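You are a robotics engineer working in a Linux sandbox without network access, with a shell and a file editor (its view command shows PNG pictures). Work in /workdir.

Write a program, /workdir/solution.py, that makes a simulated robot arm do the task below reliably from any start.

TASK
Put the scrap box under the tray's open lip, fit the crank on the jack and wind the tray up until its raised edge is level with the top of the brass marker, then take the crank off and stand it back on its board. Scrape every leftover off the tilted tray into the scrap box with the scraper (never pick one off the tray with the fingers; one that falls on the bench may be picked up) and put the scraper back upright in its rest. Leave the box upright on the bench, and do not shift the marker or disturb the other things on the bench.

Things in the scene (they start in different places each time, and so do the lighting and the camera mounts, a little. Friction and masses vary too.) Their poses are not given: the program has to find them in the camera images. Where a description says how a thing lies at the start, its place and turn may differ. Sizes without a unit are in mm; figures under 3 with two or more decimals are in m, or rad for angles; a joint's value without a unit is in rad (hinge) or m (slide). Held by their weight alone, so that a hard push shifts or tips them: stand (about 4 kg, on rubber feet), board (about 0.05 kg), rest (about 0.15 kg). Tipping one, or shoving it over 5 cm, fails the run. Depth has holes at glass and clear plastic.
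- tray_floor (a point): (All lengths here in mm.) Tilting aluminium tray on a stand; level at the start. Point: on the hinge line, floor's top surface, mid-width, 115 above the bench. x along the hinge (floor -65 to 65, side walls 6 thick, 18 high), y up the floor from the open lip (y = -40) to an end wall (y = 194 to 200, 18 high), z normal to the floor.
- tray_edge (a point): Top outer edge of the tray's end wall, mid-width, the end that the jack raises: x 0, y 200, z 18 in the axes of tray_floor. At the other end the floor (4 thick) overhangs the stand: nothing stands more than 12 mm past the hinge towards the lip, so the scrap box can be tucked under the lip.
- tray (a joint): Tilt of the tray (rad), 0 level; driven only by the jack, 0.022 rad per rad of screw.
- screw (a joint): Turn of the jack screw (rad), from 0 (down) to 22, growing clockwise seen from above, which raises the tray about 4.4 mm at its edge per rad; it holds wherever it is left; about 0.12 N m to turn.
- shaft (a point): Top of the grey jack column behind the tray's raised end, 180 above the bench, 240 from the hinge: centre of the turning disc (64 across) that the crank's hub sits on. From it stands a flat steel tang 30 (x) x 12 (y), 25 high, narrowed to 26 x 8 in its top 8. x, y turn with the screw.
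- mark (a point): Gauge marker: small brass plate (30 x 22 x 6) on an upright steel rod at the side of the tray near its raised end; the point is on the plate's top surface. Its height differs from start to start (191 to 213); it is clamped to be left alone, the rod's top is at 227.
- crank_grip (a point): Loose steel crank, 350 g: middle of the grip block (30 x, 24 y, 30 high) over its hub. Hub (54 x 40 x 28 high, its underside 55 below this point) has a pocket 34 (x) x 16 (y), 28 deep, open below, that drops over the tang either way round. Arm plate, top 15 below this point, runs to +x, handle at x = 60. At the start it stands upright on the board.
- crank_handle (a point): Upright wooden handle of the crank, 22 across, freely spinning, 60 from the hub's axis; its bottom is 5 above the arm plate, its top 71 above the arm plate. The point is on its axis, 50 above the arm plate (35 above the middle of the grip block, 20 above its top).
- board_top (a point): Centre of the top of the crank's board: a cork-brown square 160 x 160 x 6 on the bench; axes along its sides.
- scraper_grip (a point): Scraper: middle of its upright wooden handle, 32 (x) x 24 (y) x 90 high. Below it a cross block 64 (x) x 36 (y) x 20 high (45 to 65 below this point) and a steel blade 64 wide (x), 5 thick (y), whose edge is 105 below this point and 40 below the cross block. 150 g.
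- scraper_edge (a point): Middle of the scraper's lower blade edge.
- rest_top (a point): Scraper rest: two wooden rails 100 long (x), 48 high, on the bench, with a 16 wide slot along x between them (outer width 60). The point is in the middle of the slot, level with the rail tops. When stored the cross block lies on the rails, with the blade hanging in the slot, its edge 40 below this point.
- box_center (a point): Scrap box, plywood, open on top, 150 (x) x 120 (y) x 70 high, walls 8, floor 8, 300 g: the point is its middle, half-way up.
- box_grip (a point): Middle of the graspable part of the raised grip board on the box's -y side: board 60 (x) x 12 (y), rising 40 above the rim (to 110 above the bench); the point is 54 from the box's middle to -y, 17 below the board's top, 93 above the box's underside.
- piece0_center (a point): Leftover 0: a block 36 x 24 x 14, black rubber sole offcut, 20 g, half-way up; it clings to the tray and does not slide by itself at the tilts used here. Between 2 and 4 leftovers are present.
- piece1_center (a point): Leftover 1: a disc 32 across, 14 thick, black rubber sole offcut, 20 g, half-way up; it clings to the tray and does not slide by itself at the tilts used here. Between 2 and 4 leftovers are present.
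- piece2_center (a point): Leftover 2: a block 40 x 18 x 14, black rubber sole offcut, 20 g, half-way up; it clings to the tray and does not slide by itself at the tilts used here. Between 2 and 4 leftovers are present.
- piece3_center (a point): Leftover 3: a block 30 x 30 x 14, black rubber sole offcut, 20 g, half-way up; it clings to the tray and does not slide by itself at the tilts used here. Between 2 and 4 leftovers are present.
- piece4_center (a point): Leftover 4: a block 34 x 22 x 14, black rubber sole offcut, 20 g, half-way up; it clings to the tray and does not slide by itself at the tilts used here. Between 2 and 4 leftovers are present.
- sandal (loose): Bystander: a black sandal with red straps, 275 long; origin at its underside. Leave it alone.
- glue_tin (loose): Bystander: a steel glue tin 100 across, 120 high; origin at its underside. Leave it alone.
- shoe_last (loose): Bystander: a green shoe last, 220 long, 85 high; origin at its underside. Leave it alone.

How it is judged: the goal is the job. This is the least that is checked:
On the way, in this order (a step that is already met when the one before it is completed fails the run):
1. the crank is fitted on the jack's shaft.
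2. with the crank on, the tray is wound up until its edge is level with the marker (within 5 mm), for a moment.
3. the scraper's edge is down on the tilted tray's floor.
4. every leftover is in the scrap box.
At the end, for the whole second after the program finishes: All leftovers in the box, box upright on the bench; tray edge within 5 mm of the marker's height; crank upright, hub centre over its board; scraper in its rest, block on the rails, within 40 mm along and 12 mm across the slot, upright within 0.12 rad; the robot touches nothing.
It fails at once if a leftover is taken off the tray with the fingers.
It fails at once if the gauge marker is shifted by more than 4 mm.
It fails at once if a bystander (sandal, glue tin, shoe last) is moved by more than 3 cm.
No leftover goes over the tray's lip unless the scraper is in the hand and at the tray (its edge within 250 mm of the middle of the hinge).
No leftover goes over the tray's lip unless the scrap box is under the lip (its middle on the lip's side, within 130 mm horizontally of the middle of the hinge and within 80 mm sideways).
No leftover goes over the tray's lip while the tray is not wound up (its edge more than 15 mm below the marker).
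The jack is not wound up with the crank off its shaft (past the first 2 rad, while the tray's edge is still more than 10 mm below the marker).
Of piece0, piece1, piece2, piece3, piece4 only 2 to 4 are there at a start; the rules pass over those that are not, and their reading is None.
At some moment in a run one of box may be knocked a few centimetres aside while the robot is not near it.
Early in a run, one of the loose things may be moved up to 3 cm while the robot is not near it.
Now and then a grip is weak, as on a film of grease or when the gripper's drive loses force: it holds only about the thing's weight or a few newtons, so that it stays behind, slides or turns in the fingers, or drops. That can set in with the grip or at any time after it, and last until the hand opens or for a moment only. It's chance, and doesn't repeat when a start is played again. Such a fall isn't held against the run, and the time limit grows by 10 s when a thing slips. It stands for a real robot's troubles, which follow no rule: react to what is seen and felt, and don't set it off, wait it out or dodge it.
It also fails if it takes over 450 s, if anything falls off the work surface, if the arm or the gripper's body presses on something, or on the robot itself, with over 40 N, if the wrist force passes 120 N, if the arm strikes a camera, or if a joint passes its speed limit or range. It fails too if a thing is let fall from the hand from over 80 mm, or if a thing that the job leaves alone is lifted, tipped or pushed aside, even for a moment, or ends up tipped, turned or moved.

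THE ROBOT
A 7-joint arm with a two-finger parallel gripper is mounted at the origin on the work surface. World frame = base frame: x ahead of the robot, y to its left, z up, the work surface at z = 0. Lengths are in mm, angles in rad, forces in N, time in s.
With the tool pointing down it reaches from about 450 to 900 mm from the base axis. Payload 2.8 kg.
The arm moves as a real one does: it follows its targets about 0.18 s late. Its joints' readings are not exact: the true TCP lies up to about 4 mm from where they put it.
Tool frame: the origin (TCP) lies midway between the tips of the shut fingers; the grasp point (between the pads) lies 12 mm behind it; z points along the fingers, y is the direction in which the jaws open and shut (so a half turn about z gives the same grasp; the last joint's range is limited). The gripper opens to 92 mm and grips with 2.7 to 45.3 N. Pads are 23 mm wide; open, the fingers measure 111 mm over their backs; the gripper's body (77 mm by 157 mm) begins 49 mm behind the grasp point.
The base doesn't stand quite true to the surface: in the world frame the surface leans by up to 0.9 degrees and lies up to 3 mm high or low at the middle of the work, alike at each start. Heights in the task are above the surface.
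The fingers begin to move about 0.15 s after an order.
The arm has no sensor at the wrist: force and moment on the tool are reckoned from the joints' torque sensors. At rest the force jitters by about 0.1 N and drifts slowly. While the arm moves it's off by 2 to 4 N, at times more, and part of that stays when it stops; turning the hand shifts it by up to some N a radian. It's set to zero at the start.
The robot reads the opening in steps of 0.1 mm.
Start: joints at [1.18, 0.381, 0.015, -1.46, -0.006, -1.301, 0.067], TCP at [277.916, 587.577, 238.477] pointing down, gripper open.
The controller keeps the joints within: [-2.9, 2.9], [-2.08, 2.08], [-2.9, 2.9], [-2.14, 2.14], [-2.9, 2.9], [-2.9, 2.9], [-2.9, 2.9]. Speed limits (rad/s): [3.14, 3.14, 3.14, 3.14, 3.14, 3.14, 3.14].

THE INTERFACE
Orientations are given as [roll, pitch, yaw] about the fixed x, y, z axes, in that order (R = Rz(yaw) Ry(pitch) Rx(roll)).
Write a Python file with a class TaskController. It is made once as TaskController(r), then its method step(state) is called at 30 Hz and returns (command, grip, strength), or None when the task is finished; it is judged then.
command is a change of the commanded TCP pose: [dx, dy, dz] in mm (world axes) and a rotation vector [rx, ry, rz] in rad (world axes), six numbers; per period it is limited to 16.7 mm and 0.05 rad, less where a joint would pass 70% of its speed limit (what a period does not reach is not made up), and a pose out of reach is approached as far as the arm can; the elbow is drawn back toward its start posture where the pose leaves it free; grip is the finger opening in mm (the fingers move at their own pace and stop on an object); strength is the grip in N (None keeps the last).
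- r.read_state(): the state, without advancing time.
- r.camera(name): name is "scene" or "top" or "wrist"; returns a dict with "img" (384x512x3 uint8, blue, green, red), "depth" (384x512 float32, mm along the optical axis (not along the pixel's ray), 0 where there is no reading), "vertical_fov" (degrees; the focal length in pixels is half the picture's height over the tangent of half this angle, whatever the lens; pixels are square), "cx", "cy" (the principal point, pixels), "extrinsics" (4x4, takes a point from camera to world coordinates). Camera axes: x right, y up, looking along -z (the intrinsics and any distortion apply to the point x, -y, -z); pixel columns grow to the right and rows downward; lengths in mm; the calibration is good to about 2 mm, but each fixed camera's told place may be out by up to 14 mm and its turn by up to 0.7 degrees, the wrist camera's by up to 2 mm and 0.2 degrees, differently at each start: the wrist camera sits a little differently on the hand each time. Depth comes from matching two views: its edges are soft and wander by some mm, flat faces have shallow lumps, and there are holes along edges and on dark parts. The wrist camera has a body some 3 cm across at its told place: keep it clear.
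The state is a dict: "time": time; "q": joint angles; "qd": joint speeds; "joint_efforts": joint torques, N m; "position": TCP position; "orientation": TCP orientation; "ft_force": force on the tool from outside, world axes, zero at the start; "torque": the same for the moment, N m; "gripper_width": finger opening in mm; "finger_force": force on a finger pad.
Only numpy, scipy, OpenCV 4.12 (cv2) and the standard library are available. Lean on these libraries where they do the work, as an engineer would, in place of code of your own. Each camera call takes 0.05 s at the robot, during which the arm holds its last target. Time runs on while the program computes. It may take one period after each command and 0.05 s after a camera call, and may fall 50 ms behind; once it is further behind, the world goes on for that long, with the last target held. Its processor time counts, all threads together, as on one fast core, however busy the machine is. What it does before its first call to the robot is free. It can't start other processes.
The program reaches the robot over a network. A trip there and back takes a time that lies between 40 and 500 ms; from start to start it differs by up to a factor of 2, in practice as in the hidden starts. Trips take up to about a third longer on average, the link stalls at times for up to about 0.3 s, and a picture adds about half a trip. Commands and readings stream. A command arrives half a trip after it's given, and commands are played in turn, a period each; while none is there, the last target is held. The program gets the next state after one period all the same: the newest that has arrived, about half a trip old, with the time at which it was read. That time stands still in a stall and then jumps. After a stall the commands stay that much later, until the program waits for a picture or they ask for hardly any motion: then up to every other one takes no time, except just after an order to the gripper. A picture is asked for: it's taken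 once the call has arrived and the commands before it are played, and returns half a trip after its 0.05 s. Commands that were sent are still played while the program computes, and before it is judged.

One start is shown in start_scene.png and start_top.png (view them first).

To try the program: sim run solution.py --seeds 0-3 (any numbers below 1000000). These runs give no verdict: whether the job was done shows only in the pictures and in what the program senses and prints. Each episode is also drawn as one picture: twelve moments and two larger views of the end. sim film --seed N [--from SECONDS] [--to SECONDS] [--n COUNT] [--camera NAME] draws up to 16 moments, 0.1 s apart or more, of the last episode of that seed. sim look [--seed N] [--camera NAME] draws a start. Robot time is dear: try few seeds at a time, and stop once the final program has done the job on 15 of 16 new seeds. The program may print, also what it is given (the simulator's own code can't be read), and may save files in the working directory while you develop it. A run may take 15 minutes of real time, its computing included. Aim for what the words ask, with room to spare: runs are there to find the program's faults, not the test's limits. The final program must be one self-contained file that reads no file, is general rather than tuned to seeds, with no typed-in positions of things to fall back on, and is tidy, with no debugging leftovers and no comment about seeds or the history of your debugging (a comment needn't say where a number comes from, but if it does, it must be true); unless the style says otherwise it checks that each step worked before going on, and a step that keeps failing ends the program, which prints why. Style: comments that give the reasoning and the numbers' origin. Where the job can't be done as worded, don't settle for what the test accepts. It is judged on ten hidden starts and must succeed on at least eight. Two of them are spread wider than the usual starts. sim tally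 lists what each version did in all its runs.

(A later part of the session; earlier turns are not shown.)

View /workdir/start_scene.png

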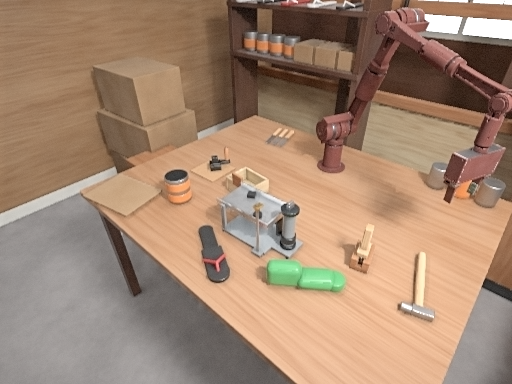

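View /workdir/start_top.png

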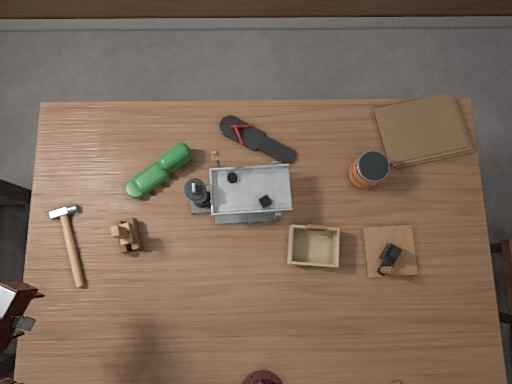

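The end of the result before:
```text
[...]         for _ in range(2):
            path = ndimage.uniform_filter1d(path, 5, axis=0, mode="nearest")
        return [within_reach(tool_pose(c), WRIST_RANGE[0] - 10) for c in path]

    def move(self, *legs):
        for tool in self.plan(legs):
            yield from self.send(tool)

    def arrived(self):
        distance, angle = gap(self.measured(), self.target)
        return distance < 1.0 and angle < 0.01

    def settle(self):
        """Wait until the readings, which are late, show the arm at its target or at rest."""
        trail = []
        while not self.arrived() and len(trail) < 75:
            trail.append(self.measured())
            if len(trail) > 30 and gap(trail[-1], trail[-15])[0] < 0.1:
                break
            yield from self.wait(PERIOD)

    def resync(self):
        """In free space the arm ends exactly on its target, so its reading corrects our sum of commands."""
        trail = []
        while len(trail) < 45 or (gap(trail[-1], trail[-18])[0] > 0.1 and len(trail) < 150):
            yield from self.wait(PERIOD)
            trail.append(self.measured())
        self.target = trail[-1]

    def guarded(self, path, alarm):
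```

```bash
cd /workdir && sim run solution.py --seeds 100-103 2>&1 | tee final_a.txt
```

```bash
cd /workdir && sed -n 620,1120p solution.py
```

```bash
cd /workdir && sed -n 1120,1400p solution.py
```

```bash
cd /workdir && sed -n 1400,1700p solution.py
```

```text
seed 100: ran (65.08 s, 5.92 s of it while the program computed)
  peaks (forces smoothed over 0.04 s; joint_speed as a share of its limit): {'wrist_N': 31.57, 'joint_speed': 0.41}
  printed:
     15.4 s  4 leftovers on the tray
     15.4 s  done: survey the bench
     22.4 s  setback while trying to put the box under the lip: there is no way to get hold of the box
     27.6 s  setback while trying to put the box under the lip: there is no way to get hold of the box
     32.8 s  setback while trying to put the box under the lip: there is no way to get hold of the box
     43.2 s  setback while trying to put the box under the lip: the fingers came down on something
     47.8 s  setback while trying to put the box under the lip: there is no way to get hold of the box
     52.9 s  setback while trying to put the box under the lip: there is no way to get hold of the box
     58.1 s  setback while trying to put the box under the lip: there is no way to get hold of the box
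     63.4 s  setback while trying to put the box under the lip: there is no way to get hold of the box
     63.4 s  giving up: could not put the box under the lip in 8 tries
seed 101: ran (178.87 s, 7.97 s of it while the program computed)
  peaks (forces smoothed over 0.04 s; joint_speed as a share of its limit): {'wrist_N': 13.32, 'joint_speed': 0.42}
  printed:
     15.9 s  2 leftovers on the tray
     15.9 s  done: survey the bench
     43.0 s  setback while trying to put the box under the lip: the box is not square under the lip
     59.8 s  done: put the box under the lip
     82.0 s  done: fit the crank
     83.4 s  the tray's edge is -64.6 mm from the marker (198.4)
    106.0 s  the tray's edge is +0.2 mm from the marker (198.3)
    106.0 s  done: wind the tray up
    128.2 s  done: put the crank back
    158.8 s  done: scrape the tray
    171.3 s  done: put the scraper back
    177.3 s  the tray is bare, its edge -0.4 mm from the marker
    177.3 s  done: check tray, box and bench
    177.3 s  the job is done
seed 102: ran (194.32 s, 8.39 s of it while the program computed)
  peaks (forces smoothed over 0.04 s; joint_speed as a share of its limit): {'wrist_N': 12.29, 'joint_speed': 0.51}
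  printed:
     15.6 s  4 leftovers on the tray
     15.6 s  done: survey the bench
     42.1 s  done: put the box under the lip
     65.0 s  done: fit the crank
     66.3 s  the tray's edge is -73.1 mm from the marker (207.2)
     91.1 s  the tray's edge is +0.4 mm from the marker (207.1)
     91.1 s  done: wind the tray up
    112.4 s  done: put the crank back
    174.8 s  done: scrape the tray
    187.0 s  done: put the scraper back
    192.8 s  the tray is bare, its edge -0.6 mm from the marker
    192.8 s  done: check tray, box and bench
    192.8 s  the job is done
seed 103: ran (220.32 s, 9.03 s of it while the program computed)
  peaks (forces smoothed over 0.04 s; joint_speed as a share of its limit): {'wrist_N': 11.91, 'joint_speed': 0.42}
  printed:
     15.6 s  4 leftovers on the tray
     15.6 s  done: survey the bench
     39.5 s  setback while trying to put the box under the lip: the box is not square under the lip
     57.2 s  done: put the box under the lip
     83.1 s  done: fit the crank
     84.5 s  the tray's edge is -77.2 mm from the marker (211.4)
    109.7 s  the tray's edge is +0.3 mm from the marker (211.4)
    109.7 s  done: wind the tray up
    128.6 s  done: put the crank back
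    200.3 s  done: scrape the tray
    212.7 s  done: put the scraper back
    218.8 s  the tray is bare, its edge -0.2 mm from the marker
    218.8 s  done: check tray, box and bench
    218.8 s  the job is done
seed 100 drawn, picture: /workdir/pics/film_110_100.png
seed 101 drawn, picture: /workdir/pics/film_110_101.png
seed 102 drawn, picture: /workdir/pics/film_110_102.png
seed 103 drawn, picture: /workdir/pics/film_110_103.png
4 run
```

```text
    def guarded(self, path, alarm):
        """Follow a path until it ends (True) or the alarm goes (False: the arm goes back to where it went)."""
        for n, tool in enumerate(path + [path[-1]] * 40):
            if alarm():
                yield from self.move((self.measured(), 2 * BRISK))
                return False
            if n >= len(path) + 8 and self.arrived():
                break
            yield from self.send(tool)
        return True

    def push(self, legs, limit):
        """Move until something resists with `limit` newtons along the way; True if nothing did."""
        yield from self.settle()
        way = legs[-1][0][:3, 3] - self.target[:3, 3]
        way /= np.linalg.norm(way) + 1e-9
        rest = self.force()  # the reading has an offset that depends on the way the arm came
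        return (yield from self.guarded(self.plan(legs), lambda: (rest - self.force()) @ way > limit))

    def release(self, opening):
        self.opening = opening
        for _ in range(90):
            if abs(self.width() - opening) < 2:
                return
            yield from self.wait(PERIOD)

    def close(self, strength=FIRM):
        """Close the fingers until they stop; returns their opening."""
        self.opening, self.strength = 0.0, strength
        widths = [self.width()]
        while len(widths) < 100:
            yield from self.wait(PERIOD)
            widths.append(self.width())
            stopped = len(widths) > 8 and widths[0] - widths[-1] > 1 and np.ptp(widths[-8:]) < 0.25
            if stopped and (not self.grip_is_weak() or np.ptp(widths[-25:]) < 0.25):
                break
        return widths[-1]

    def look(self):
        yield from self.wait(0.3)  # the picture is taken when the commands end; the arm trails them by 0.18 s
        shot = self.robot.camera("wrist")
        self.update(self.robot.read_state())
        camera = self.level @ np.asarray(shot["extrinsics"])
        self.mounts.append(inv(self.measured()) @ camera)
        tool = camera @ inv(np.median(self.mounts, axis=0))
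        return View(shot, pose(*tool[:3, :3] @ self.camera_shift) @ camera, tool, self.width())


# ------------------------------------------------------------ carrying low

# The hand without its fingers, in the tool frame: body (wrist depth shows its front
# at x = 21, so its 77 mm reach back to -56), camera, and the link to the wrist.
HAND = Shape("hand", [Block(77, 157, -220, -61, x=-17.5), Block(36, 36, -220, -125, x=68, y=20),
                      Cylinder(80, -340, -190)], step=18)
WRIST_JOINT = Cylinder(200, -55, 100)  # room kept round the wrist's centre; its housing sticks out level, to one side


def room_around(heights, z):
    """Distance from each cell to the nearest thing that reaches up to z."""
    return np.minimum(cv2.distanceTransform((heights < z).astype(np.uint8), cv2.DIST_L2, 3), 100) * CELL


def underside(points, cell):
    """The lowest of the points in each cell of a grid."""
    points = points[np.argsort(points[:, 2])]
    return points[np.unique(np.floor(points[:, :2] / cell), axis=0, return_index=True)[1]]


def low_route(start, goal, groups, under):
    """Three via poses for carrying a thing from start to goal, clear of everything and as low as can be.

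    A grip can fail at any moment, and a thing that drops a few mm mostly stays
    on its feet. `groups` pairs tool-frame points with the height map they must
    clear; `under` is the map of what a dropped thing would land on.
    """
    a, b = coordinates(start)[:4], coordinates(goal)[:4]
    lean = inv(pose(*a)) @ start  # kept all the way
    bodies = [underside(apply(lean, points), 22) for points, _ in groups]
    wrist = apply(lean, [[0, 0, -HAND_LENGTH]])
    layer = 10.0
    fields = [np.array([room_around(heights, max(z, 12)) for z in np.arange(0, 320, layer)]) for _, heights in groups]
    clutter = np.maximum(1 - room_around(under, 20) / 60, 0)
    share = np.linspace(0, 1, 10)[:, None]

    def costs(vias):
        knots = np.concatenate([np.tile(a, (len(vias), 1, 1)), vias, np.tile(b, (len(vias), 1, 1))], 1)
        c = (knots[:, :-1, None] * (1 - share) + knots[:, 1:, None] * share).reshape(len(vias), -1, 4)
        cos, sin = np.cos(c[..., 3:]), np.sin(c[..., 3:])

        def placed(p):
            x, y, z = p.T
            return c[..., None, :3] + np.stack([cos * x - sin * y, sin * x + cos * y, z + 0 * cos], -1)

        room = np.full(c.shape[:2], np.inf)
        for body, field in zip(bodies, fields):
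            p = placed(body)
            k = np.clip(((p[..., 2] - 6) / layer).astype(int), 0, len(field) - 1)  # 6 to spare underneath
            room = np.minimum(room, field[(k, *cells(p[..., :2]))].min(-1))
        travel = np.linalg.norm(np.diff(c, axis=1, prepend=c[:, :1]) * [1, 1, 1, 100], axis=-1)
        # 28 mm of room covers the map's error and the rounding of corners; under 10 is as good as a hit.
        danger = (np.maximum(28 - room, 0) / 6) ** 2 + 30 * np.maximum(10 - room, 0)
        danger += 10 * out_of_reach(placed(wrist))[..., 0] + 12 * clutter[cells(c[..., :2])]
        return (travel * (1 + danger + (c[..., 2] - floor) / 25)).sum(1)

    # Random search that narrows round the best so far, once from a level way and once from over the top.
    rng = np.random.default_rng(0)
    floor, top = min(a[2], b[2]), max(a[2], b[2], 330.0)
    level = np.linspace(a, b, 5)[1:4]
    level[:, 2] = floor
    over = np.linspace(a, b, 3)
    over[:, 2] = top
    found = []
    for best in (level[None], over[None]):
        for spread in (70, 60, 50, 40, 30, 25, 20, 15, 10):
            vias = best[rng.integers(len(best), size=150)]
            vias += rng.normal(size=vias.shape) * (rng.random(vias.shape) < 0.5) * spread * np.array([1, 1, 0.6, 0.008])
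            vias[..., 2] = np.clip(vias[..., 2], floor, top)
            vias[..., 3] = np.clip(vias[..., 3], min(a[3], b[3]), max(a[3], b[3]))
            vias = np.concatenate([best, vias])
            best = vias[np.argsort(costs(vias))[:4]]
        found.append(best[0])
    return [pose(*via) @ lean for via in found[costs(np.array(found)).argmin()]]


# ---------------------------------------------------------------- scraping

def dark_blobs(view, candidates, threshold):
    """Point sets of the patches of black rubber among the candidate pixels."""
    mask = (candidates & (view.smooth.max(2) < threshold)).astype(np.uint8)
    mask = cv2.morphologyEx(cv2.morphologyEx(mask, cv2.MORPH_CLOSE, np.ones((3, 3))), cv2.MORPH_OPEN, np.ones((3, 3)))
    count, labels = cv2.connectedComponents(mask)
    blobs = []
    for label in range(1, count):
        patch = (labels == label) & candidates
        # The smallest face of a leftover is 18 x 14; slivers are shadows along an edge.
        if patch.sum() > 10 and min(cv2.minAreaRect(view.xyz[patch][:, :2].astype(np.float32))[1]) > 8:
            blobs.append(view.xyz[patch])
    return blobs


def leftovers_on(tray, view):
    """The leftovers on the tray, as points in its frame; ones that touch count as one."""
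    x, y, z = np.moveaxis(apply(inv(tray), view.xyz), -1, 0)
    over = view.good & (np.abs(x) < 63) & (y > -60) & (y < 191)  # just inside the walls, whose shady sides are dark too
    floor = np.median(view.smooth.max(2)[over & (np.abs(z) < 3)])
    return [apply(inv(tray), p) for p in dark_blobs(view, over & (z > 7) & (z < 45), 0.6 * floor)]


def choose_stroke(blobs, jammed):
    """Where across the tray, and how far up it, to set the blade down.

    The blade (64 wide) needs free floor to land on, should meet a leftover
    squarely, and should not clip others with its corner, which could wedge them
    against the wall. Lanes stop 4 mm short of the walls, landings 5 short of the end.
    """
    best = (-np.inf, None)
    blobs = [p[::len(p) // 150 + 1] for p in blobs]
    for lane in np.linspace(-29, 29, 21):
        across = [np.abs(p[:, 0] - lane) for p in blobs]
        for y in np.arange(186.0, -15, -3):
            room = min(np.abs(p[d < 36, 1] - y).min(initial=99) for p, d in zip(blobs, across)) - 2.5
            if room < 2:
                continue
            pushed, score = [], 0.1 * min(room, 12) - 0.002 * y - 2 * (room < 4)
            for p, d in zip(blobs, across):
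                ahead = p[:, 1] < y
                covered = np.mean(ahead & (d < 30))
                if covered > 0.2:
                    pushed.append(3 * covered - 0.01 * abs(p[:, 0].mean() - lane))
                if covered < 0.75 and (ahead & (d < 36)).any():
                    score -= 0.6
            score -= sum(abs(lane - other) < 9 for other in jammed)
            if pushed and score + max(pushed) > best[0]:
                best = (score + max(pushed), (lane, y))
    if best[1] is None:
        raise Setback("no room to set the blade down behind a leftover")
    return best[1]


# ------------------------------------------------------------------- grips

# A grip is (tool pose in the thing's frame, size between the pads, handicap).
# The pads are 40 long and the hand's body starts 61 behind their tips.
# Box: 28 mm of pad on the grip board; off its middle only if the hand needs the room.
BOX_GRIPS = [(pose(x, -54, z, yaw) @ DOWN, 12, handicap) for yaw in (0, np.pi)
             for x, z, handicap in ((0, 82, 0), (0, 91, 0.6), (15, 88, 1.2), (-15, 88, 1.2))]
# Knocked too near the base for an upright hand, it is taken by the board's ends, where the hand can lean.
BOX_GRIPS += [(pose(0, -54, 94, side * np.pi / 2) @ DOWN @ pose(pitch=side * slant) @ pose(z=12), 60, 2.5 - side / 2)
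              for side in (1, -1) for slant in np.radians([15, 25, 35, 45])]
# Crank: tips 6 above the hub with the handle on the camera's side, or the other
# way round and higher, so that the back of the hand clears the handle.
CRANK_GRIPS = [(pose(0, 0, 46) @ DOWN, 24, 0), (pose(0, 0, 54, np.pi) @ DOWN, 24, 1)]
HANDLE_GRIP = np.array([60.0, 0, 80])  # tips 10 above the grip block, which circles under them
SCRAPER_GRIPS = [(pose(0, 0, 98, yaw) @ DOWN, 24, 0) for yaw in (0, np.pi)]  # handle's top 9 short of the body
FINGER_ROOM = 24.0  # the fingers come on this much wider than the grip


def grips_around(centre, jaws, size, handicap=0.0):
    """Grips on one spot from all sides, with the jaws along axis `jaws` (0, 1, 2) of the thing."""
    frame = pose(*centre) @ (pose(yaw=np.pi / 2), np.eye(4), pose(roll=np.pi / 2))[jaws] @ DOWN
    return [(frame @ flip @ pose(pitch=slant) @ pose(z=depth), size, handicap + (12 - depth) / 15)
            for flip in (np.eye(4), HALF_TURN) for depth in (12, 6) for slant in np.radians(np.arange(-165, 181, 15))]


# For a thing that has fallen. The last ones are for tight places, such as in the box or beside the stand.
RESCUE_GRIPS = {
    CRANK: grips_around((0, 0, 58), 0, 30) + grips_around((0, 0, 58), 1, 24)
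    + [grip for jaws in (0, 1) for grip in grips_around((60, 0, 98), jaws, 22, 3)],
    SCRAPER: [grip for z, handicap in ((112, 0), (88, 0.3), (132, 0.6)) for jaws, size in ((0, 32), (1, 24))
              for grip in grips_around((0, 0, z), jaws, size, handicap)]
    + [grip for x in (-33, 33) for y in (-14, 14) for grip in grips_around((x, y, 50), 2, 20, 2)]}


def fingers(opening):
    return [Block(23, 10, -61, 0, y=side * (opening / 2 + 5)) for side in (1, -1)]


def hand_room(tool, opening, points):
    """Distance from the hand, with its fingers this far open, to the nearest of some points."""
    local = apply(inv(tool), points)
    return min(WRIST_JOINT.distance(points - apply(tool, [0, 0, -HAND_LENGTH])).min(initial=99),
               *[part.distance(local).min(initial=99) for part in HAND.parts + fingers(opening)])


def solid_points(heights, centre):
    """The height map around a place as points, filled in down to the bench."""
    near = (np.linalg.norm(CELL_XY - centre[:2], axis=-1) < 450) & (heights > 10)
    xy, top = CELL_XY[near], heights[near]
    columns = [np.c_[xy, top - drop][top > drop] for drop in np.arange(0, 200, 35)]
    bench = CELL_XY[np.linalg.norm(CELL_XY - centre[:2], axis=-1) < 110]
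    return np.vstack(columns + [np.c_[bench, np.zeros(len(bench))]])


def choose_grip(shape, T, grips, goals, heights):
    """The (grip, size, goal) that suits the arm best and keeps the hand clear at both ends, or None."""
    def effort(tool):
        lean = lean_of(tool @ DOWN)
        load = strain(tool) if lean < 1.1 else 1
        return load ** 2 + 2 * lean ** 2 if load < 1 else np.inf

    options = []
    for n, (grip, _, handicap) in enumerate(grips):
        cost = handicap + effort(T @ grip)
        if np.isfinite(cost):
            options += [(cost + effort(goal @ grip), n, goal) for goal in goals]
    here = np.vstack([solid_points(heights, T[:3, 3]), apply(T, shape.skin)])
    there = solid_points(heights, goals[0][:3, 3])
    rooms, best = {}, (np.inf, None)
    for cost, n, goal in sorted(options, key=lambda option: option[0]):
        if cost >= best[0]:
            break
        grip, size, _ = grips[n]
        if n not in rooms:
            rooms[n] = hand_room(T @ grip, size + FINGER_ROOM, here)
        room = min(rooms[n], hand_room(goal @ grip, size + FINGER_ROOM, there)) if rooms[n] > 1.5 else 0
        cost += max(6 - room, 0) / 3
        if room > 1.5 and cost < best[0]:
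            best = (cost, (grip, size, goal))
    return best[1]


# --------------------------------------------------------------------- job

# In the level tray's frame: the box's near wall stands 18 from the hinge, 6 clear
# of the stand, so its inside reaches 10 or more under the lip at any tilt.
BOX_PLACE = pose(0, -78, -HINGE_HEIGHT)
TILT_PER_TURN = 0.022
CARRY = 17.0  # clears the crank's board (6), yet lets the box's rim (70) pass under the lowered lip (95)
SLOT_HEIGHT = 8.0  # the stored blade's edge hangs 40 below the 48 high rails


class Job:
    def __init__(self, robot):
        self.robot, self.arm = robot, Arm(robot)
        self.map = None  # heights on the bench, kept up from the wrist pictures
        self.background = None  # the map without the thing last picked up
        self.where = {}  # last known poses of the things that can move
        self.other_places = {}  # the top camera's runners-up, until the wrist camera has seen the thing
        self.stand = self.tray = self.jack = None  # the stand's frame is that of the level tray
        self.mark = None  # height of the marker's top
        self.held = None  # the shape in the hand ...
        self.grip = self.meant_grip = None  # ... and its pose in the tool frame, as seen and as planned
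        self.blocked = []  # tool poses that the fingers could not get to
        self.crank_moved = False

    def say(self, text):
        print("%5.1f s  %s" % (self.arm.state["time"], text))

    def run(self):
        yield from self.retry("survey the bench", self.survey, 2)
        yield from self.retry("put the box under the lip", self.place_box)
        yield from self.retry("fit the crank", self.fit_crank)
        yield from self.retry("wind the tray up", self.wind)
        yield from self.retry("put the crank back", self.stow_crank)
        yield from self.retry("scrape the tray", self.scrape)
        yield from self.retry("put the scraper back", self.stow_scraper)
        yield from self.retry("check tray, box and bench", self.finish)

    def retry(self, what, step, tries=8):
        for _ in range(tries):
            try:
                yield from step()
                self.say("done: " + what)
                return
            except Setback as setback:
                self.say("setback while trying to %s: %s" % (what, setback))
        raise Failure("could not %s in %d tries" % (what, tries))

    # ---- looking

    def look(self):
        view = yield from self.arm.look()
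        if self.held is None:
            self.update_map(view)
        return view

    def update_map(self, view):
        """Take in a picture. A cell is only lowered if the camera looks right through its old top."""
        heights = height_map(view.points())
        tall = self.map > 15
        at, inside, depth = view.pixels_of(np.c_[CELL_XY[tall], self.map[tall] - 3])
        gone = ~tall & np.isfinite(heights)
        gone[tall] = inside & view.good[at] & (view.depth[at] > depth + 4)
        self.map = np.fmax(np.where(gone, 0, self.map), heights)

    def map_without(self, shape, T):
        footprint = np.zeros(MAP_SIZE, np.uint8)
        footprint[cells(apply(T, shape.skin)[:, :2])] = 1
        # Soft depth edges smear a thing by up to 20; next to the stand, which has to stay in, clear only 10.
        distance = room_around(footprint, 1)
        heights = np.where(distance < np.where(self.on_stand(CELL_XY, 20), 10, 20), 0, self.map)
        if shape is CRANK:  # on the jack, it has swept a circle
            heights[(np.linalg.norm(CELL_XY - self.jack[:2, 3], axis=-1) < 85) & (heights > 205)] = 0
        heights = stamped(stamped(heights, TRAY, self.tray), JACK, self.jack)
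        for other in (REST, BOX):
            if other in self.where and other is not shape:
                heights = stamped(heights, other, self.where[other])
        return heights

    def newcomers(self, view):
        """Pixels that show something that was not there when the last thing was picked up."""
        return view.good & (view.xyz[..., 2] > ndimage.grey_dilation(self.background, 3)[cells(view.xyz[..., :2])] + 9)

    def on_stand(self, points, margin):
        """Which points lie over the tray or the jack."""
        x, y = np.moveaxis((points[..., :2] - self.stand[:2, 3]) @ self.stand[:2, :2], -1, 0)
        return ((np.abs(x) < 71 + margin) & (np.abs(y - 80) < 120 + margin)) | (np.hypot(x, y - JACK_Y) < 32 + margin)

    def bench_points(self, view):
        """The view's points without the tray and the jack."""
        p = view.points()
        return p[~(self.on_stand(p, 8) & (p[:, 2] > 85))]

    def locate(self, shape, view, z=0.0, radius=70.0):
        """Pose of a thing standing on the bench near where it was last seen, or None."""
        points = self.bench_points(view)
        guess, _ = match(shape, z, height_map(points), self.where[shape][:3, 3], radius)
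        T, quality = fit(shape, guess, view, points[points[:, 2] > 14])
        if quality < 0.7 or abs(T[2, 3] - z) > 12:
            return None
        self.where[shape] = T
        return T

    def find_standing(self, shape, viewpoint, z=0.0, radius=70.0):
        """Look for a thing where it was; if it has moved far, look again from right above. Returns pose and view."""
        for _ in range(4):
            near = upright(self.where[shape], z)
            view = yield from self.go_and_look(viewpoint(near))
            T = self.locate(shape, view, z, radius)
            others = self.other_places[shape]
            if T is None and others:
                others.append(near)  # it may just have been hard to see, so this place gets another turn
                self.where[shape] = others.pop(0)
                continue
            others.clear()
            if T is None or (gap(T, near)[0] < 30 and min(gap(T, near)[1], gap(T @ HALF_TURN, near)[1]) < 0.5):
                break
        return T, view

    def measure_tray(self, view):
        """Pose of the tray at its present tilt, which the floor's commonest angle about the hinge tells roughly."""
        points = view.points()
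        x, y, z = apply(inv(self.stand), points).T
        over = (np.abs(x) < 55) & (y > 50) & (y < 160) & (z > -10) & (z < 100)
        counts, bins = np.histogram(np.arctan2(z[over], y[over]), np.arange(-0.05, 0.55, 0.01))
        T, quality = fit(TRAY, self.stand @ pose(roll=bins[counts.argmax()] + 0.005), view, points, ANY_WAY)
        if quality < 0.6 or gap(T, self.stand)[0] > 30:
            raise Setback("the tray is not seen where it stood")
        self.tray, self.stand = T, upright(T)

    def measure_jack(self, view, guess):
        points = view.points()
        local = apply(inv(guess), points)
        points = points[(np.hypot(local[:, 0], local[:, 1]) < 45) & (local[:, 2] > -15)]
        T, quality = max((fit(JACK, guess @ pose(yaw=turn), view, points) for turn in np.arange(6) * np.pi / 6),
                         key=lambda pair: pair[1])
        if quality < 0.7:
            raise Setback("the jack's tang is not seen")
        return T

    def measure_marker(self, view):
        """If the picture shows it: the height of the level brass pixels beside the tray's raised end."""
        x, y, _ = np.moveaxis(apply(inv(self.stand), view.xyz), -1, 0)
        z = view.xyz[..., 2].astype(np.float32)
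        blue, _, red = np.moveaxis(view.smooth, -1, 0)
        level = cv2.morphologyEx(z, cv2.MORPH_GRADIENT, np.ones((3, 3), np.uint8)) < 2.5
        beside = (np.abs(np.abs(x) - 110) < 38) & (np.abs(y - 190) < 70)
        heights = z[view.good & level & beside & (z > 180) & (z < 222) & (red > 1.2 * blue)]
        if len(heights) > (30 if self.mark is None else 100):
            self.mark = np.median(heights)

    def tray_viewpoint(self):
        """From here the camera (68 ahead of the TCP) sees tray and box, even past a held scraper."""
        return self.stand @ pose(-80, 45, 255) @ DOWN

    def edge_error(self):
        return apply(self.tray, [0, 200, 18])[2] - self.mark

    # ---- moving

    def go(self, goal):
        """Up, over and down to a pose, with hand and load 40 above whatever lies within 30 of their way."""
        a, b = coordinates(self.arm.target), coordinates(goal)
        # A hand that leans far is held upright on the way, so that it does not sweep round as it turns.
        level = np.array([1, 1, 1, 1, 0, 0])
        knots = [a] + [c * level for c in (a, b) if np.hypot(*c[4:]) > 0.45] + [b]
        points = [HAND.skin, [[x, y, 0] for x in (-12, 12) for y in (-56, 0, 56)]]
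        if self.held is not None:
            points.append(apply(self.grip, self.held.skin[::5]))
        points, tops = np.vstack(points), ndimage.grey_dilation(self.map, 15)
        z = 0.0
        for c in np.vstack([np.linspace(p, q, 25) for p, q in zip(knots, knots[1:])]):
            p = apply(tool_pose(c), points)
            z = max(z, (tops[cells(p[:, :2])] - p[:, 2]).max() + c[2] + 40)
        over = [tool_pose(np.r_[c[:2], max(c[2], z), c[3:]]) for c in knots]
        yield from self.arm.move(*[(tool, FAST) for tool in over + [goal]])

    def go_and_look(self, goal):
        goal = within_reach(goal)
        yield from self.go(goal)
        view = yield from self.look()
        if gap(view.tool, goal)[0] > 5 or gap(view.tool, goal)[1] > 0.03:  # a command was cut short on the way
            yield from self.arm.resync()
            yield from self.arm.move((goal, BRISK))
            view = yield from self.look()
        return view

    def carry(self, T, height):
        """Take the held thing by a low route until it hangs `height` above the pose T."""
        points = apply(self.grip, self.held.skin)
        goal = T @ inv(self.meant_grip)
        goal = raised(goal, T[2, 3] + height - apply(goal, points)[:, 2].min())
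        heights = self.map.copy()
        if self.held is BOX:  # its walls may pass under the lip
            x, y, _ = np.moveaxis(apply(inv(self.stand), np.dstack([CELL_XY, heights])), -1, 0)
            heights[(np.abs(x) < 85) & (y > -52) & (y < -12)] = 0
        vias = low_route(self.arm.target, goal, [(HAND.skin, self.map), (points, heights)], heights)
        yield from self.arm.guarded(self.arm.plan([(via, 0.7 * FAST) for via in vias + [goal]]), self.hand_empty)
        yield from self.check_grip()

    # ---- gripping

    def hand_empty(self):
        return self.arm.width() < 6  # the thinnest thing gripped is the box's board, 12

    def tool_for(self, T):
        """Tool pose that brings the held thing to T."""
        return T @ inv(self.grip)

    def easiest(self, goals):
        return min(goals, key=lambda T: strain(self.tool_for(T)))

    def grip_has_slipped(self):
        distance, angle = gap(inv(self.grip), inv(self.meant_grip))
        return distance > 6 or angle > 0.08 or self.arm.grip_is_weak()

    def plan_grip(self, shape, T, grips, goals):
        choice = choose_grip(shape, T, grips, goals, self.map_without(shape, T))
        if choice is None:
            raise Setback("there is no way to get hold of the %s" % shape.name)
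        return choice

    def grasp(self, tool, size, strength=FIRM):
        """Come on along the fingers and close them."""
        arm = self.arm
        before = tool @ pose(z=-55)
        arm.opening = min(size + FINGER_ROOM, OPEN)
        if gap(arm.target, before)[1] > 0.4:  # a wide turn is made where there is room for it
            yield from self.go(before)
        else:
            yield from arm.move((before, FAST))
        yield from arm.settle()
        if gap(arm.measured(), before)[0] > 3:  # a command was cut short on the way
            yield from arm.resync()
            yield from arm.move((before, BRISK))
        if not (yield from arm.push([(tool, 60.0)], 12)):
            self.blocked.append(tool)
            yield from arm.move((before, BRISK))
            raise Setback("the fingers came down on something")
        for _ in range(3):
            width = yield from arm.close(strength)
```

```text
            width = yield from arm.close(strength)
            if abs(width - size) > 5:
                break
            if not arm.grip_is_weak():
                return
            self.say("the grip feels weak; gripping again")
            yield from arm.release(min(size + FINGER_ROOM, OPEN))
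        yield from self.let_go()
        raise Setback("no firm hold: the fingers closed to %.1f mm on a %.0f mm grip" % (width, size))

    def let_go(self):
        self.held = None
        yield from self.arm.release(min(self.arm.width() + FINGER_ROOM, OPEN))
        yield from self.arm.move((self.arm.target @ pose(z=-70), 1.5 * BRISK))
        self.arm.opening = OPEN

    def pick(self, shape, T, grip, size, lift, put_back=True):
        """Grip a thing, lift it, and see that it came along. One that slips is put back unless told otherwise."""
        self.background = self.map_without(shape, T)
        yield from self.grasp(T @ grip, size)
        self.held, self.grip, self.meant_grip = shape, inv(grip), inv(grip)
        self.where[shape] = T
        yield from self.arm.move((raised(T @ grip, lift), 1.5 * SLOW))
        view = yield from self.look()
        if self.measure_grip(view):
            came_along = apply(view.tool @ self.grip, shape.middle)[2] > apply(T, shape.middle)[2] + lift - 15
            if not self.grip_has_slipped() or (came_along and not put_back):
                self.map = self.background.copy()
                return
            yield from self.put_down(T)
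        else:
            if not self.hand_empty():
                yield from self.arm.push([(T @ grip, 2 * CREEP)], 6)
            yield from self.let_go()
        raise Setback("the %s slipped as it was lifted" % shape.name)

    def measure_grip(self, view):
        """Measure how the held thing sits in the hand; False if it is not seen there."""
        if self.hand_empty():
            return False
        points = view.points()
        points = points[points[:, 2] > 12]
        slips = [pose(z=slide - 12) @ pose(pitch=turn) @ pose(z=12)
                 for turn in (0, -0.3, 0.3, -0.6, 0.6, -0.9, 0.9) for slide in (0, 14, -12, 28)]
        best = (None, 0.0)
        for slip in slips:
            tried = fit(self.held, view.tool @ slip @ self.grip, view, points, between_pads(view.tool))
            best = max(best, tried, key=lambda pair: pair[1])
            if best[1] > 0.85:
                break
        if best[1] < 0.6:
            return False
        self.grip = inv(view.tool) @ best[0]
        return True

    def check_grip(self, view=None):
        """Make sure of the held thing. If the fingers hold it in a way that cannot be seen, lay it down first."""
        if view is None:
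            view = yield from self.look()
        if self.measure_grip(view):
            return
        shape = self.held
        if not self.hand_empty():
            spot = pose(*next(self.free_spots(self.map, view.tool)), 0, coordinates(view.tool)[3]) @ DOWN
            yield from self.go(raised(spot, 170))
            yield from self.arm.push([(raised(spot, 15), 2 * CREEP)], 5)
        self.where[shape] = upright(self.arm.target @ self.grip, 0)
        yield from self.let_go()
        raise Setback("the %s was lost from the grip" % shape.name)

    def put_down(self, T):
        """Lower the held thing to T, the last of the way by feel, and let go."""
        tool = self.tool_for(T)
        height = (self.arm.target @ self.grip)[2, 3] - T[2, 3]
        if gap(self.arm.target, raised(tool, height))[0] > 2:  # line up before coming down
            yield from self.arm.move((raised(tool, height), SLOW))
        if not (yield from self.arm.push([(raised(tool, 5), 0.7 * SLOW), (raised(tool, -2), CREEP)], 6)):
            if self.arm.target[2, 3] - tool[2, 3] > 4:  # early: feel again, in case it was the reading's wander
                yield from self.arm.push([(raised(tool, -2), CREEP)], 6)
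        self.where[self.held] = T
        yield from self.let_go()

    # ---- things that have fallen

    def find_fallen(self, shape):
        """Search round the place where a thing was lost, then measure it from close by."""
        lost_at = self.where[shape][:3, 3]
        for dx, dy in ((0, 0), (-120, 0), (-60, 260), (-60, -260), (120, 0)):
            xy = lost_at[:2] + [dx - 30, dy]
            xy *= np.clip(np.linalg.norm(xy), 400, 740) / np.linalg.norm(xy)
            view = yield from self.go_and_look(pose(*xy, 370) @ DOWN)
            T = self.fallen_in(shape, view)
            if T is not None:
                x, y, z = apply(T, shape.middle)
                view = yield from self.go_and_look(pose(x, y, z + 130, np.arctan2(y, x)) @ DOWN @ pose(x=-45))
                T, quality = fit(shape, T, view, view.xyz[self.newcomers(view)], ANY_WAY)
                T = T if quality > 0.8 else self.fallen_in(shape, view)
            if T is not None:
                self.where[shape] = T
                return T, view
        raise Failure("the %s is nowhere to be seen" % shape.name)

    def fallen_in(self, shape, view):
        """Pose of the thing among what is new in a picture, or None."""
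        points = view.xyz[self.newcomers(view)]
        occupied = np.zeros(MAP_SIZE, np.uint8)
        occupied[cells(points[:, :2])] = 1
        occupied = cv2.morphologyEx(occupied, cv2.MORPH_CLOSE, np.ones((2, 2), np.uint8))
        solid = cv2.morphologyEx(occupied, cv2.MORPH_OPEN, np.ones((3, 3), np.uint8))  # drops slivers along edges
        labels = cv2.connectedComponents(cv2.dilate(solid, np.ones((7, 7), np.uint8)))[1]
        areas = np.bincount(labels[solid > 0], minlength=1) * CELL ** 2
        best = (None, 0.6)
        for label in np.argsort(-areas)[:3]:
            cluster = points[labels[cells(points[:, :2])] == label]
            if areas[label] > 500 and best[1] < 0.8:
                tried = fit_fallen(shape, cluster, view)
                best = max(best, tried, key=lambda pair: pair[1])
        return best[0]

    @staticmethod
    def free_spots(heights, near):
        """Bare patches of bench, the best first, at a distance from the base where the hand can also lean."""
        score = np.minimum(room_around(heights, 12), 130) - 0.05 * np.linalg.norm(CELL_XY - near[:2, 3], axis=-1)
        score[np.abs(np.linalg.norm(CELL_XY, axis=-1) - 520) > 70] = -np.inf
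        score[CELL_XY[..., 0] < 250] = -np.inf  # keeps it in front of the robot, away from the bench's ends
        for _ in range(4):
            spot = CELL_XY.reshape(-1, 2)[score.argmax()]
            yield spot
            score[np.linalg.norm(CELL_XY - spot, axis=-1) < 130] = -np.inf
            if score.max() < 50:
                return

    def was_blocked(self, tool):
        return any(np.linalg.norm((tool - other)[:3, 3]) < 15 and tool[:3, 2] @ other[:3, 2] > 0.94
                   for other in self.blocked)

    def pick_fallen(self, shape, goals):
        """Pick up a fallen thing so that it can be stood on one of the goals; returns that goal.

        The hand leans one way to take it and the other way to stand it up. If the
        arm cannot do that where it lies, it is first laid down in a better place.
        """
        self.say("looking for the fallen %s" % shape.name)
        for _ in range(3):
            T, view = yield from self.find_fallen(shape)
            points = view.points()  # it may lie against or on something, which must stay in the map
            heights = np.fmax(self.map_without(shape, T), height_map(points[shape.distance(apply(inv(T), points)) > 8]))
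            grips = [grip for grip in RESCUE_GRIPS[shape] if not self.was_blocked(T @ grip[0])]
            choice = choose_grip(shape, T, grips, goals, heights)
            if choice is not None:
                yield from self.pick(shape, T, *choice[:2], 45, put_back=False)
                return choice[2]
            lying = pose(*-apply(T, shape.middle)[:2], -apply(T, shape.skin)[:, 2].min()) @ T
            for spot in self.free_spots(heights, T):
                places = [pose(*spot, 0, k * np.pi / 4) @ lying for k in range(8)]
                places = [place for place in places if choose_grip(shape, place, grips, goals, heights)]
                choice = places and choose_grip(shape, T, grips, places, heights)
                if choice:
                    break
            else:
                raise Setback("there is no way to get hold of the %s where it lies" % shape.name)
            yield from self.pick(shape, T, *choice[:2], 45, put_back=False)
            yield from self.bring_down(choice[2])
        raise Setback("the %s does not come to lie so that it can be stood up" % shape.name)

    def bring_down(self, T):
        """Take the held thing over the top of everything to T, and put it down."""
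        yield from self.go(self.tool_for(raised(T, 35)))
        # Held by its handle the crank may have swung round, and so not be recognised; it can be set down all the same.
        view = yield from self.look()
        if not self.measure_grip(view) and self.hand_empty():
            yield from self.check_grip(view)
        yield from self.put_down(T)

    # ---- survey

    def survey(self):
        arm = self.arm
        shot = self.robot.camera("top")
        view = View(shot, np.asarray(shot["extrinsics"]))
        slope = view.bench_plane(40)  # this camera's told pose is off, so level its picture by the bench
        points = view.points()
        points[:, 2] -= points[:, :2] @ slope[:2] + slope[2]
        points = points[points[:, 2] < 228]  # anything higher than the marker's rod is the arm
        heights = height_map(points)
        self.map = np.nan_to_num(heights)
        rough = self.stand = match(STAND, HINGE_HEIGHT, heights, blur=6)[0]
        heights[self.on_stand(CELL_XY, 20)] = 0
        seen = likely_places(heights)

        # First wrist picture: the lean of the bench, and the tray.
        yield from self.go(self.tray_viewpoint())
        yield from arm.resync()
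        overview = yield from arm.look()
        a, b, c = overview.bench_plane()
        level = inv(pose(z=c, roll=np.arctan(b), pitch=-np.arctan(a)))
        arm.level, arm.target = level @ arm.level, level @ arm.target
        overview.place(level @ overview.camera)
        self.stand = match(STAND, HINGE_HEIGHT, height_map(overview.points()), rough[:3, 3], 70)[0]
        self.measure_tray(overview)

        # The tray shows how far off the top camera is; correct what that camera gave.
        shift = (apply(self.stand, TRAY.middle) - apply(rough, TRAY.middle)) * [1, 1, 0]
        self.other_places = {shape: [pose(*shift) @ T for T in places] for shape, places in seen.items()}
        self.where = {shape: places.pop(0) for shape, places in self.other_places.items()}
        self.map = np.nan_to_num(height_map(points[points[:, 2] > 15] + shift))  # lower points are its noise
        self.update_map(overview)

        # The tang, from two sides. An error in the camera's told place turns with
        # the hand, so half the difference is that error and the mean is free of it.
        jack = self.stand @ pose(0, JACK_Y, DISC_HEIGHT - HINGE_HEIGHT)
        found = []
        for turn in (-np.pi / 2, np.pi / 2):
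            view = yield from self.go_and_look(jack @ pose(z=100, yaw=turn) @ DOWN)
            found.append(self.measure_jack(view, jack))
            self.measure_marker(view)
        first, second = found
        error = view.tool[:3, :3].T @ (first - second)[:3, 3] / 2 * [1, 1, 0]
        arm.camera_shift = arm.camera_shift + error
        self.jack = pose(*(first + second)[:3, 3] / 2, yaw_of(first) + wrap(2 * (yaw_of(second) - yaw_of(first))) / 4)
        overview.place(pose(*overview.tool[:3, :3] @ error) @ overview.camera)
        self.measure_tray(overview)
        self.background = self.map_without(CRANK, self.where[CRANK])
        self.say("%d leftovers on the tray" % len(leftovers_on(self.tray, overview)))

    # ---- box

    def box_is_placed(self, box):
        """Square under the lip: its inside (134) spans the tray's floor (130) and reaches under the lip."""
        D = inv(self.stand @ BOX_PLACE) @ box
        return abs(D[0, 3]) < 6 and abs(D[1, 3]) < 8 and abs(yaw_of(D)) < 0.1

    def find_box(self):
        for height, radius in ((230, 110), (370, 320)):  # from higher up if it is not where it was
            box, view = yield from self.find_standing(
                BOX, lambda near: either_way(near @ pose(0, -25, height) @ DOWN) @ pose(x=-30), radius=radius)
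            if box is not None:
                return box, view
        raise Setback("the box is not seen standing on the bench")

    def place_box(self):
        if gap(self.where[BOX], self.stand @ BOX_PLACE)[0] > 100:  # a long way to go: see what stands along it
            self.measure_tray((yield from self.go_and_look(self.stand @ pose(-90, -80, 250) @ DOWN)))
        box, _ = yield from self.find_box()
        if self.box_is_placed(box):
            return
        goal = self.stand @ BOX_PLACE
        grip, size, _ = self.plan_grip(BOX, box, BOX_GRIPS, [goal])
        yield from self.pick(BOX, box, grip, size, CARRY)
        # The last 30 mm go straight in; fewer if something stands close behind the box's place.
        behind = apply(goal, [[x, -60, 0] for x in range(-75, 76, 15)])
        run_in = np.clip(room_around(self.map, 12)[cells(behind[:, :2])].min() - 20, 8, 30)
        yield from self.carry(goal @ pose(y=-run_in), CARRY)
        yield from self.arm.move(*[(self.tool_for(goal @ pose(0, y, 12)), SLOW) for y in (-run_in, 0)])
        yield from self.put_down(goal)
        box, _ = yield from self.find_box()
        if not self.box_is_placed(box):
            raise Setback("the box is not square under the lip")

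    # ---- crank

    def seats(self):
        return [self.jack, self.jack @ HALF_TURN]

    def board_places(self):
        return [self.where[BOARD] @ pose(yaw=k * np.pi / 4) for k in range(8)]

    def find_crank(self):
        """Pose of the crank if it stands upright near where it was last seen, else None."""
        def viewpoint(near):
            tool = near @ pose(z=170) @ DOWN
            return (tool if strain(tool) < 1 else tool @ HALF_TURN) @ pose(x=-15)

        crank, view = yield from self.find_standing(CRANK, viewpoint, 6)
        if crank is not None and not self.crank_moved:
            points = self.bench_points(view)
            slope = view.bench_plane(6)
            points[:, 2] -= points[:, :2] @ slope[:2] + slope[2]
            board, cost = match(BOARD, 0, height_map(points[points[:, 2] < 10]), crank[:3, 3], 70)
            # If the board does not stand out, the spot where the crank stands is on it too.
            self.where[BOARD] = pose(*(board if cost < 0.4 else crank)[:2, 3], crank[2, 3], yaw_of(crank))
```

```text
            self.where[BOARD] = pose(*(board if cost < 0.4 else crank)[:2, 3], crank[2, 3], yaw_of(crank))
        return crank

    def crank_on_jack(self):
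        """Pose of the crank if it sits on the jack, else None; and the picture."""
        view = yield from self.go_and_look(self.stand @ pose(-20, JACK_Y - 20, 245) @ DOWN)
        points = view.points()
        points = points[(np.linalg.norm((points - self.jack[:3, 3])[:, :2], axis=1) < 90)
                        & (points[:, 2] > self.jack[2, 3] + 15)]
        guess = max((self.jack @ pose(yaw=turn) for turn in np.arange(0, 2 * np.pi, 0.1)),
                    key=lambda T: (np.abs(CRANK.distance(apply(inv(T), points[::5]))) < 4).sum())
        crank, quality = fit(CRANK, guess, view, points, ANY_WAY)
        return (crank if quality > 0.6 else None), view

    def is_seated(self, crank):
        return crank is not None and gap(crank, self.jack)[0] < 7 and lean_of(crank) < 0.1

    def crank_to_board(self):
        """Stand the held crank on its board."""
        goal = min(self.board_places(), key=lambda T: strain(self.tool_for(T)) + 0.1 * gap(T, self.where[BOARD])[1])
        yield from self.carry(goal, CARRY)
        yield from self.put_down(goal)

    def stand_crank_up(self):
        if BOARD not in self.where:
            raise Setback("the crank is not seen on its board")
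        yield from self.bring_down((yield from self.pick_fallen(CRANK, self.board_places())))

    def fit_crank(self):
        if self.crank_moved:  # after a setback it may be on the jack, or askew on it, and the tang may have turned
            crank, view = yield from self.crank_on_jack()
            if self.is_seated(crank):
                self.where[CRANK] = crank
                return
            if crank is not None:
                yield from self.stow_crank()
                raise Setback("the crank sat askew on the jack")
            self.jack = self.measure_jack(view, self.jack)
        crank = yield from self.find_crank()
        if crank is None or not choose_grip(CRANK, crank, CRANK_GRIPS, self.seats(), self.map_without(CRANK, crank)):
            yield from self.stand_crank_up()
            crank = yield from self.find_crank()
        if crank is None:
            raise Setback("the crank does not stand")
        grip, size, seat = self.plan_grip(CRANK, crank, CRANK_GRIPS, self.seats())
        self.crank_moved = True
        yield from self.pick(CRANK, crank, grip, size, CARRY)
        yield from self.carry(seat, 45)
        if not (yield from self.insert_crank(seat)):
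            yield from self.crank_to_board()
            raise Setback("the crank slipped, or its hub did not go over the tang")
        self.where[CRANK] = seat
        yield from self.let_go()
        crank, _ = yield from self.crank_on_jack()
        if not self.is_seated(crank):
            raise Setback("the crank is not seated on the jack")

    def insert_crank(self, seat):
        """Lower the hub over the tang (25 high); False, with the crank above it again, if it will not go."""
        arm = self.arm
        # The tang's narrow top lets in an error of 4 mm. Should the hub land on it all the
        # same, try once more with the grip measured afresh, and then round about.
        for dx, dy in ((0, 0), (0, 0), (0, 3), (0, -3), (3, 0), (-3, 0)):
            if gap(self.grip, self.meant_grip)[1] > 0.2:
                break
            tool = self.tool_for(seat @ pose(dx, dy))
            yield from arm.move((raised(tool, 31), SLOW))
            yield from arm.push([(raised(tool, 14), CREEP), (raised(tool, 4), 2 * CREEP), (raised(tool, -1), CREEP)], 7)
            yield from arm.settle()
            height = arm.measured()[2, 3] - tool[2, 3]
            if height < 5:
                return True
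            yield from arm.move((raised(arm.target, 42 - height), SLOW))
            yield from self.check_grip()
        return False

    def wind(self):
        for _ in range(5):
            crank, view = yield from self.crank_on_jack()
            if not self.is_seated(crank):
                self.say("the crank has come off its seat")
                yield from self.fit_crank()
                continue
            self.measure_tray(view)
            self.measure_marker(view)
            if self.mark is None:
                raise Setback("the marker is not seen")
            error = self.edge_error()
            self.say("the tray's edge is %+.1f mm from the marker (%.1f)" % (error, self.mark))
            if abs(error) < 1.5:
                return
            # The edge goes round the hinge on a circle.
            radius, height = np.hypot(200, 18), apply(self.tray, [0, 200, 18])[2] - self.tray[2, 3]
            turn = (np.arcsin((height - error) / radius) - np.arcsin(height / radius)) / TILT_PER_TURN
            yield from self.turn_crank(crank, turn + 0.12 * np.sign(turn))  # plus the pocket's play on the tang
        raise Setback("the tray's edge does not come level with the marker")

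    def turn_crank(self, crank, turn):
        """Take the handle round clockwise by `turn`. It spins freely, so the hand keeps its yaw."""
        arm = self.arm
        handle, axis, yaw = apply(crank, HANDLE_GRIP), self.jack[:3, 3], yaw_of(self.stand)
        yield from self.grasp(pose(*handle, yaw) @ DOWN, 22, 25.0)
        dx, dy = (handle - axis)[:2]
        # At 1.1 rad/s the arm's lag leaves the circle true to within the pocket's 2 mm of play.
        angles = np.pad(np.linspace(0, turn, int(abs(turn) / 1.1 / PERIOD) + 2), 12, "edge")
        angles = np.arctan2(dy, dx) - ndimage.uniform_filter1d(angles, 21, mode="nearest")
        radii = np.interp(np.arange(len(angles)), [0, 20], [np.hypot(dx, dy), HANDLE_GRIP[0]])
        path = [pose(axis[0] + r * np.cos(a), axis[1] + r * np.sin(a), handle[2], yaw) @ DOWN
                for r, a in zip(radii, angles)]
        rest = arm.force()
        if not (yield from arm.guarded(path, lambda: arm.width() < 19 or np.linalg.norm(arm.force() - rest) > 22)):
            self.say("stopped winding: the handle slipped out or the crank sticks")
        yield from self.let_go()

    def stow_crank(self):
        crank, _ = yield from self.crank_on_jack()
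        if crank is not None:
            grip, size, _ = self.plan_grip(CRANK, crank, CRANK_GRIPS, self.board_places())
            yield from self.pick(CRANK, crank, grip, size, 45, put_back=False)
            yield from self.crank_to_board()
        for _ in range(2):
            crank = yield from self.find_crank()
            if crank is not None and gap(crank, self.where[BOARD])[0] < 40:
                return
            yield from self.stand_crank_up()
        raise Setback("the crank does not stay on its board")

    # ---- scraper

    def slots(self):
        return [raised(self.where[REST], SLOT_HEIGHT) @ side for side in (np.eye(4), HALF_TURN)]

    def find_scraper(self):
        """Pose of the scraper if it stands in its rest, else None; also measures the rest."""
        both, view = yield from self.find_standing(
            STORED, lambda near: either_way(raised(near, 225) @ DOWN) @ pose(x=-10))
        points = view.points()
        rest, quality = fit(REST, self.where[STORED], view, points[(points[:, 2] > 12) & (points[:, 2] < 54)])
        if both is not None or quality > 0.6:  # the scraper hides much of its rest, which lowers the quality
            self.where[REST] = rest
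        if REST not in self.where:
            raise Setback("the scraper's rest is not seen")
        scraper, quality = max((fit(SCRAPER, self.slots()[0] @ pose(x=x), view, points[points[:, 2] > 54], ANY_WAY)
                                for x in (0, -15, 15)), key=lambda pair: pair[1])
        return scraper if quality > 0.6 and lean_of(scraper) < 0.3 else None

    def take_scraper(self, scraper):
        grip, size, _ = self.plan_grip(SCRAPER, scraper, SCRAPER_GRIPS, self.slots())
        yield from self.pick(SCRAPER, scraper, grip, size, 60)

    def scraper_to_rest(self):
        slot = self.easiest(self.slots())
        yield from self.go(self.tool_for(raised(slot, 65)))
        yield from self.check_grip()
        yield from self.arm.move((self.tool_for(raised(slot, 47)), SLOW))
        if not (yield from self.arm.push([(self.tool_for(raised(slot, 32)), 2 * CREEP)], 6)):
            yield from self.arm.move((raised(self.arm.target, 25), SLOW))
            raise Setback("the blade missed the slot")
        yield from self.put_down(slot)

    def stow_scraper(self):
        """Get the scraper into its rest from wherever it is; returns its pose there."""
        for _ in range(3):
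            if self.held is SCRAPER:
                yield from self.scraper_to_rest()
            scraper = yield from self.find_scraper()
            if scraper is None:
                self.where.setdefault(SCRAPER, self.where[REST])
                yield from self.pick_fallen(SCRAPER, self.slots())
                continue
            x, y, z = apply(inv(self.where[REST]), scraper[:3, 3])
            if abs(x) < 25 and abs(y) < 9 and abs(z - SLOT_HEIGHT) < 4 and lean_of(scraper) < 0.08:
                return scraper
            yield from self.take_scraper(scraper)
        raise Setback("the scraper does not sit well in its rest")

    def scrape(self):
        if SCRAPER in self.where:  # after a setback: it may be in the hand, or lie about
            yield from self.stow_scraper()
        yield from self.place_box()
        yield from self.take_scraper((yield from self.stow_scraper()))
        jammed = []
        for _ in range(12):
            view = yield from self.go_and_look(self.tray_viewpoint())
            yield from self.check_grip(view)
            self.measure_tray(view)
            blobs = leftovers_on(self.tray, view)
            if not blobs:
                return
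            if self.grip_has_slipped():
                raise Setback("the scraper has slipped in the fingers")
            box = self.locate(BOX, view)
            if box is None or not self.box_is_placed(box):
                raise Setback("the box has been moved")
            lane, y = choose_stroke(blobs, jammed)
            if not (yield from self.stroke(lane, y)):
                jammed.append(lane)
        raise Setback("leftovers stay on the tray")

    def stroke(self, lane, y):
        """Set the blade down square on the floor and draw it over the lip; False if it was stopped."""
        arm = self.arm
        floor = self.easiest([self.tray @ pose(x=lane) @ side for side in (np.eye(4), HALF_TURN)])

        def blade_at(along, height):
            return self.tool_for(pose(*self.tray[:3, :3] @ [0, along, height]) @ floor)

        yield from arm.move((blade_at(y, 70), FAST), (blade_at(y, 22), BRISK))
        # A light touch (the force reading wanders by 3 N as the arm sets off) tells where the floor really is.
        yield from arm.push([(blade_at(y, 4), 0.6 * SLOW), (blade_at(y, -4), 0.5 * CREEP)], 5)
        yield from arm.settle()
        height = (inv(self.tray) @ arm.target @ self.grip)[2, 3]
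        done = False
        if height < 5 and not self.hand_empty():  # any higher, and it has come down on a leftover
            # Easing off by 0.3 leaves a few newtons on the blade. Slowly over the lip, so that nothing flies.
            done = yield from arm.push([(blade_at(min(y, 10), height + 0.3), 55.0),
                                        (blade_at(-43, height + 0.3), 30.0)], 15)
        yield from arm.move((raised(arm.target, 50), BRISK))
        return done

    # ---- last look

    def finish(self):
        """Pick up leftovers that missed the box, and see that the box stands and the tray is bare and at its mark."""
        for _ in range(5):
            view = yield from self.go_and_look(self.stand @ pose(-30, -190, 230) @ DOWN)  # looks in under the lip
            box = self.locate(BOX, view, radius=90)
            if box is None:
                box, view = yield from self.find_box()
            strays = self.strays_in(view, box)
            if not strays:
                break
            self.say("a leftover lies beside the box")
            yield from self.pick_stray(strays[0], box)
        else:
            raise Setback("a leftover stays outside the box")
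        view = yield from self.go_and_look(self.stand @ pose(-50, 10, 230) @ DOWN)
        self.measure_tray(view)
        if leftovers_on(self.tray, view):
            yield from self.scrape()
            yield from self.stow_scraper()
            raise Setback("a leftover was still on the tray")
        self.say("the tray is bare, its edge %+.1f mm from the marker" % self.edge_error())
        if abs(self.edge_error()) > 5:
            raise Failure("the tray has left its mark")

    def strays_in(self, view, box):
        """Small black things that have turned up on the bench near the box."""
        x, y, z = np.moveaxis(apply(inv(box), view.xyz), -1, 0)
        outside = ((np.abs(x) > 76) | (np.abs(y) > 61)) & (np.hypot(x, y) < 300)
        bench = np.median(view.smooth.max(2)[view.good & outside & (np.abs(z) < 3)])
        new = self.newcomers(view)
        blobs = dark_blobs(view, view.good & outside & (z > 9) & (z < 45), 0.55 * bench)
        return [p for p in blobs if np.ptp(p[:, :2], axis=0).max() < 55 and new[view.pixels_of(p)[0]].mean() > 0.5]

    def pick_stray(self, points, box):
        """Pick a leftover up from the bench, taking it for a block, and put it in the box."""
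        centre, sides, angle = cv2.minAreaRect(points[:, :2].astype(np.float32))
        top = np.percentile(points[:, 2], 80)
        piece, T = Shape("leftover", [Block(*sides, -14, 0)]), pose(*centre, top, np.radians(angle))
        grips = [grip for jaws in (0, 1) for grip in grips_around((0, 0, 2), jaws, sides[jaws])]
        grip, size, _ = self.plan_grip(piece, T, grips, [raised(T, 250)])
        tool = T @ grip
        yield from self.go(tool @ pose(z=-55))
        yield from self.grasp(tool, size, 20.0)
        yield from self.arm.move((tool @ pose(z=-110), BRISK))
        # Let go just inside the rim, with the hand's width across the box: a fall of under 60.
        inside = either_way(box @ pose(0, -8, 68, np.pi / 2) @ DOWN)
        yield from self.go(inside)
        yield from self.let_go()


class TaskController:
    def __init__(self, r):
        self.job = Job(r)
        self.commands = self.job.run()

    def step(self, state):
        arm = self.job.arm
        arm.update(state)
        try:
            return next(self.commands), arm.opening, arm.strength
        except StopIteration:
            self.job.say("the job is done")
        except Failure as failure:
            self.job.say("giving up: %s" % failure)
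        return None
```

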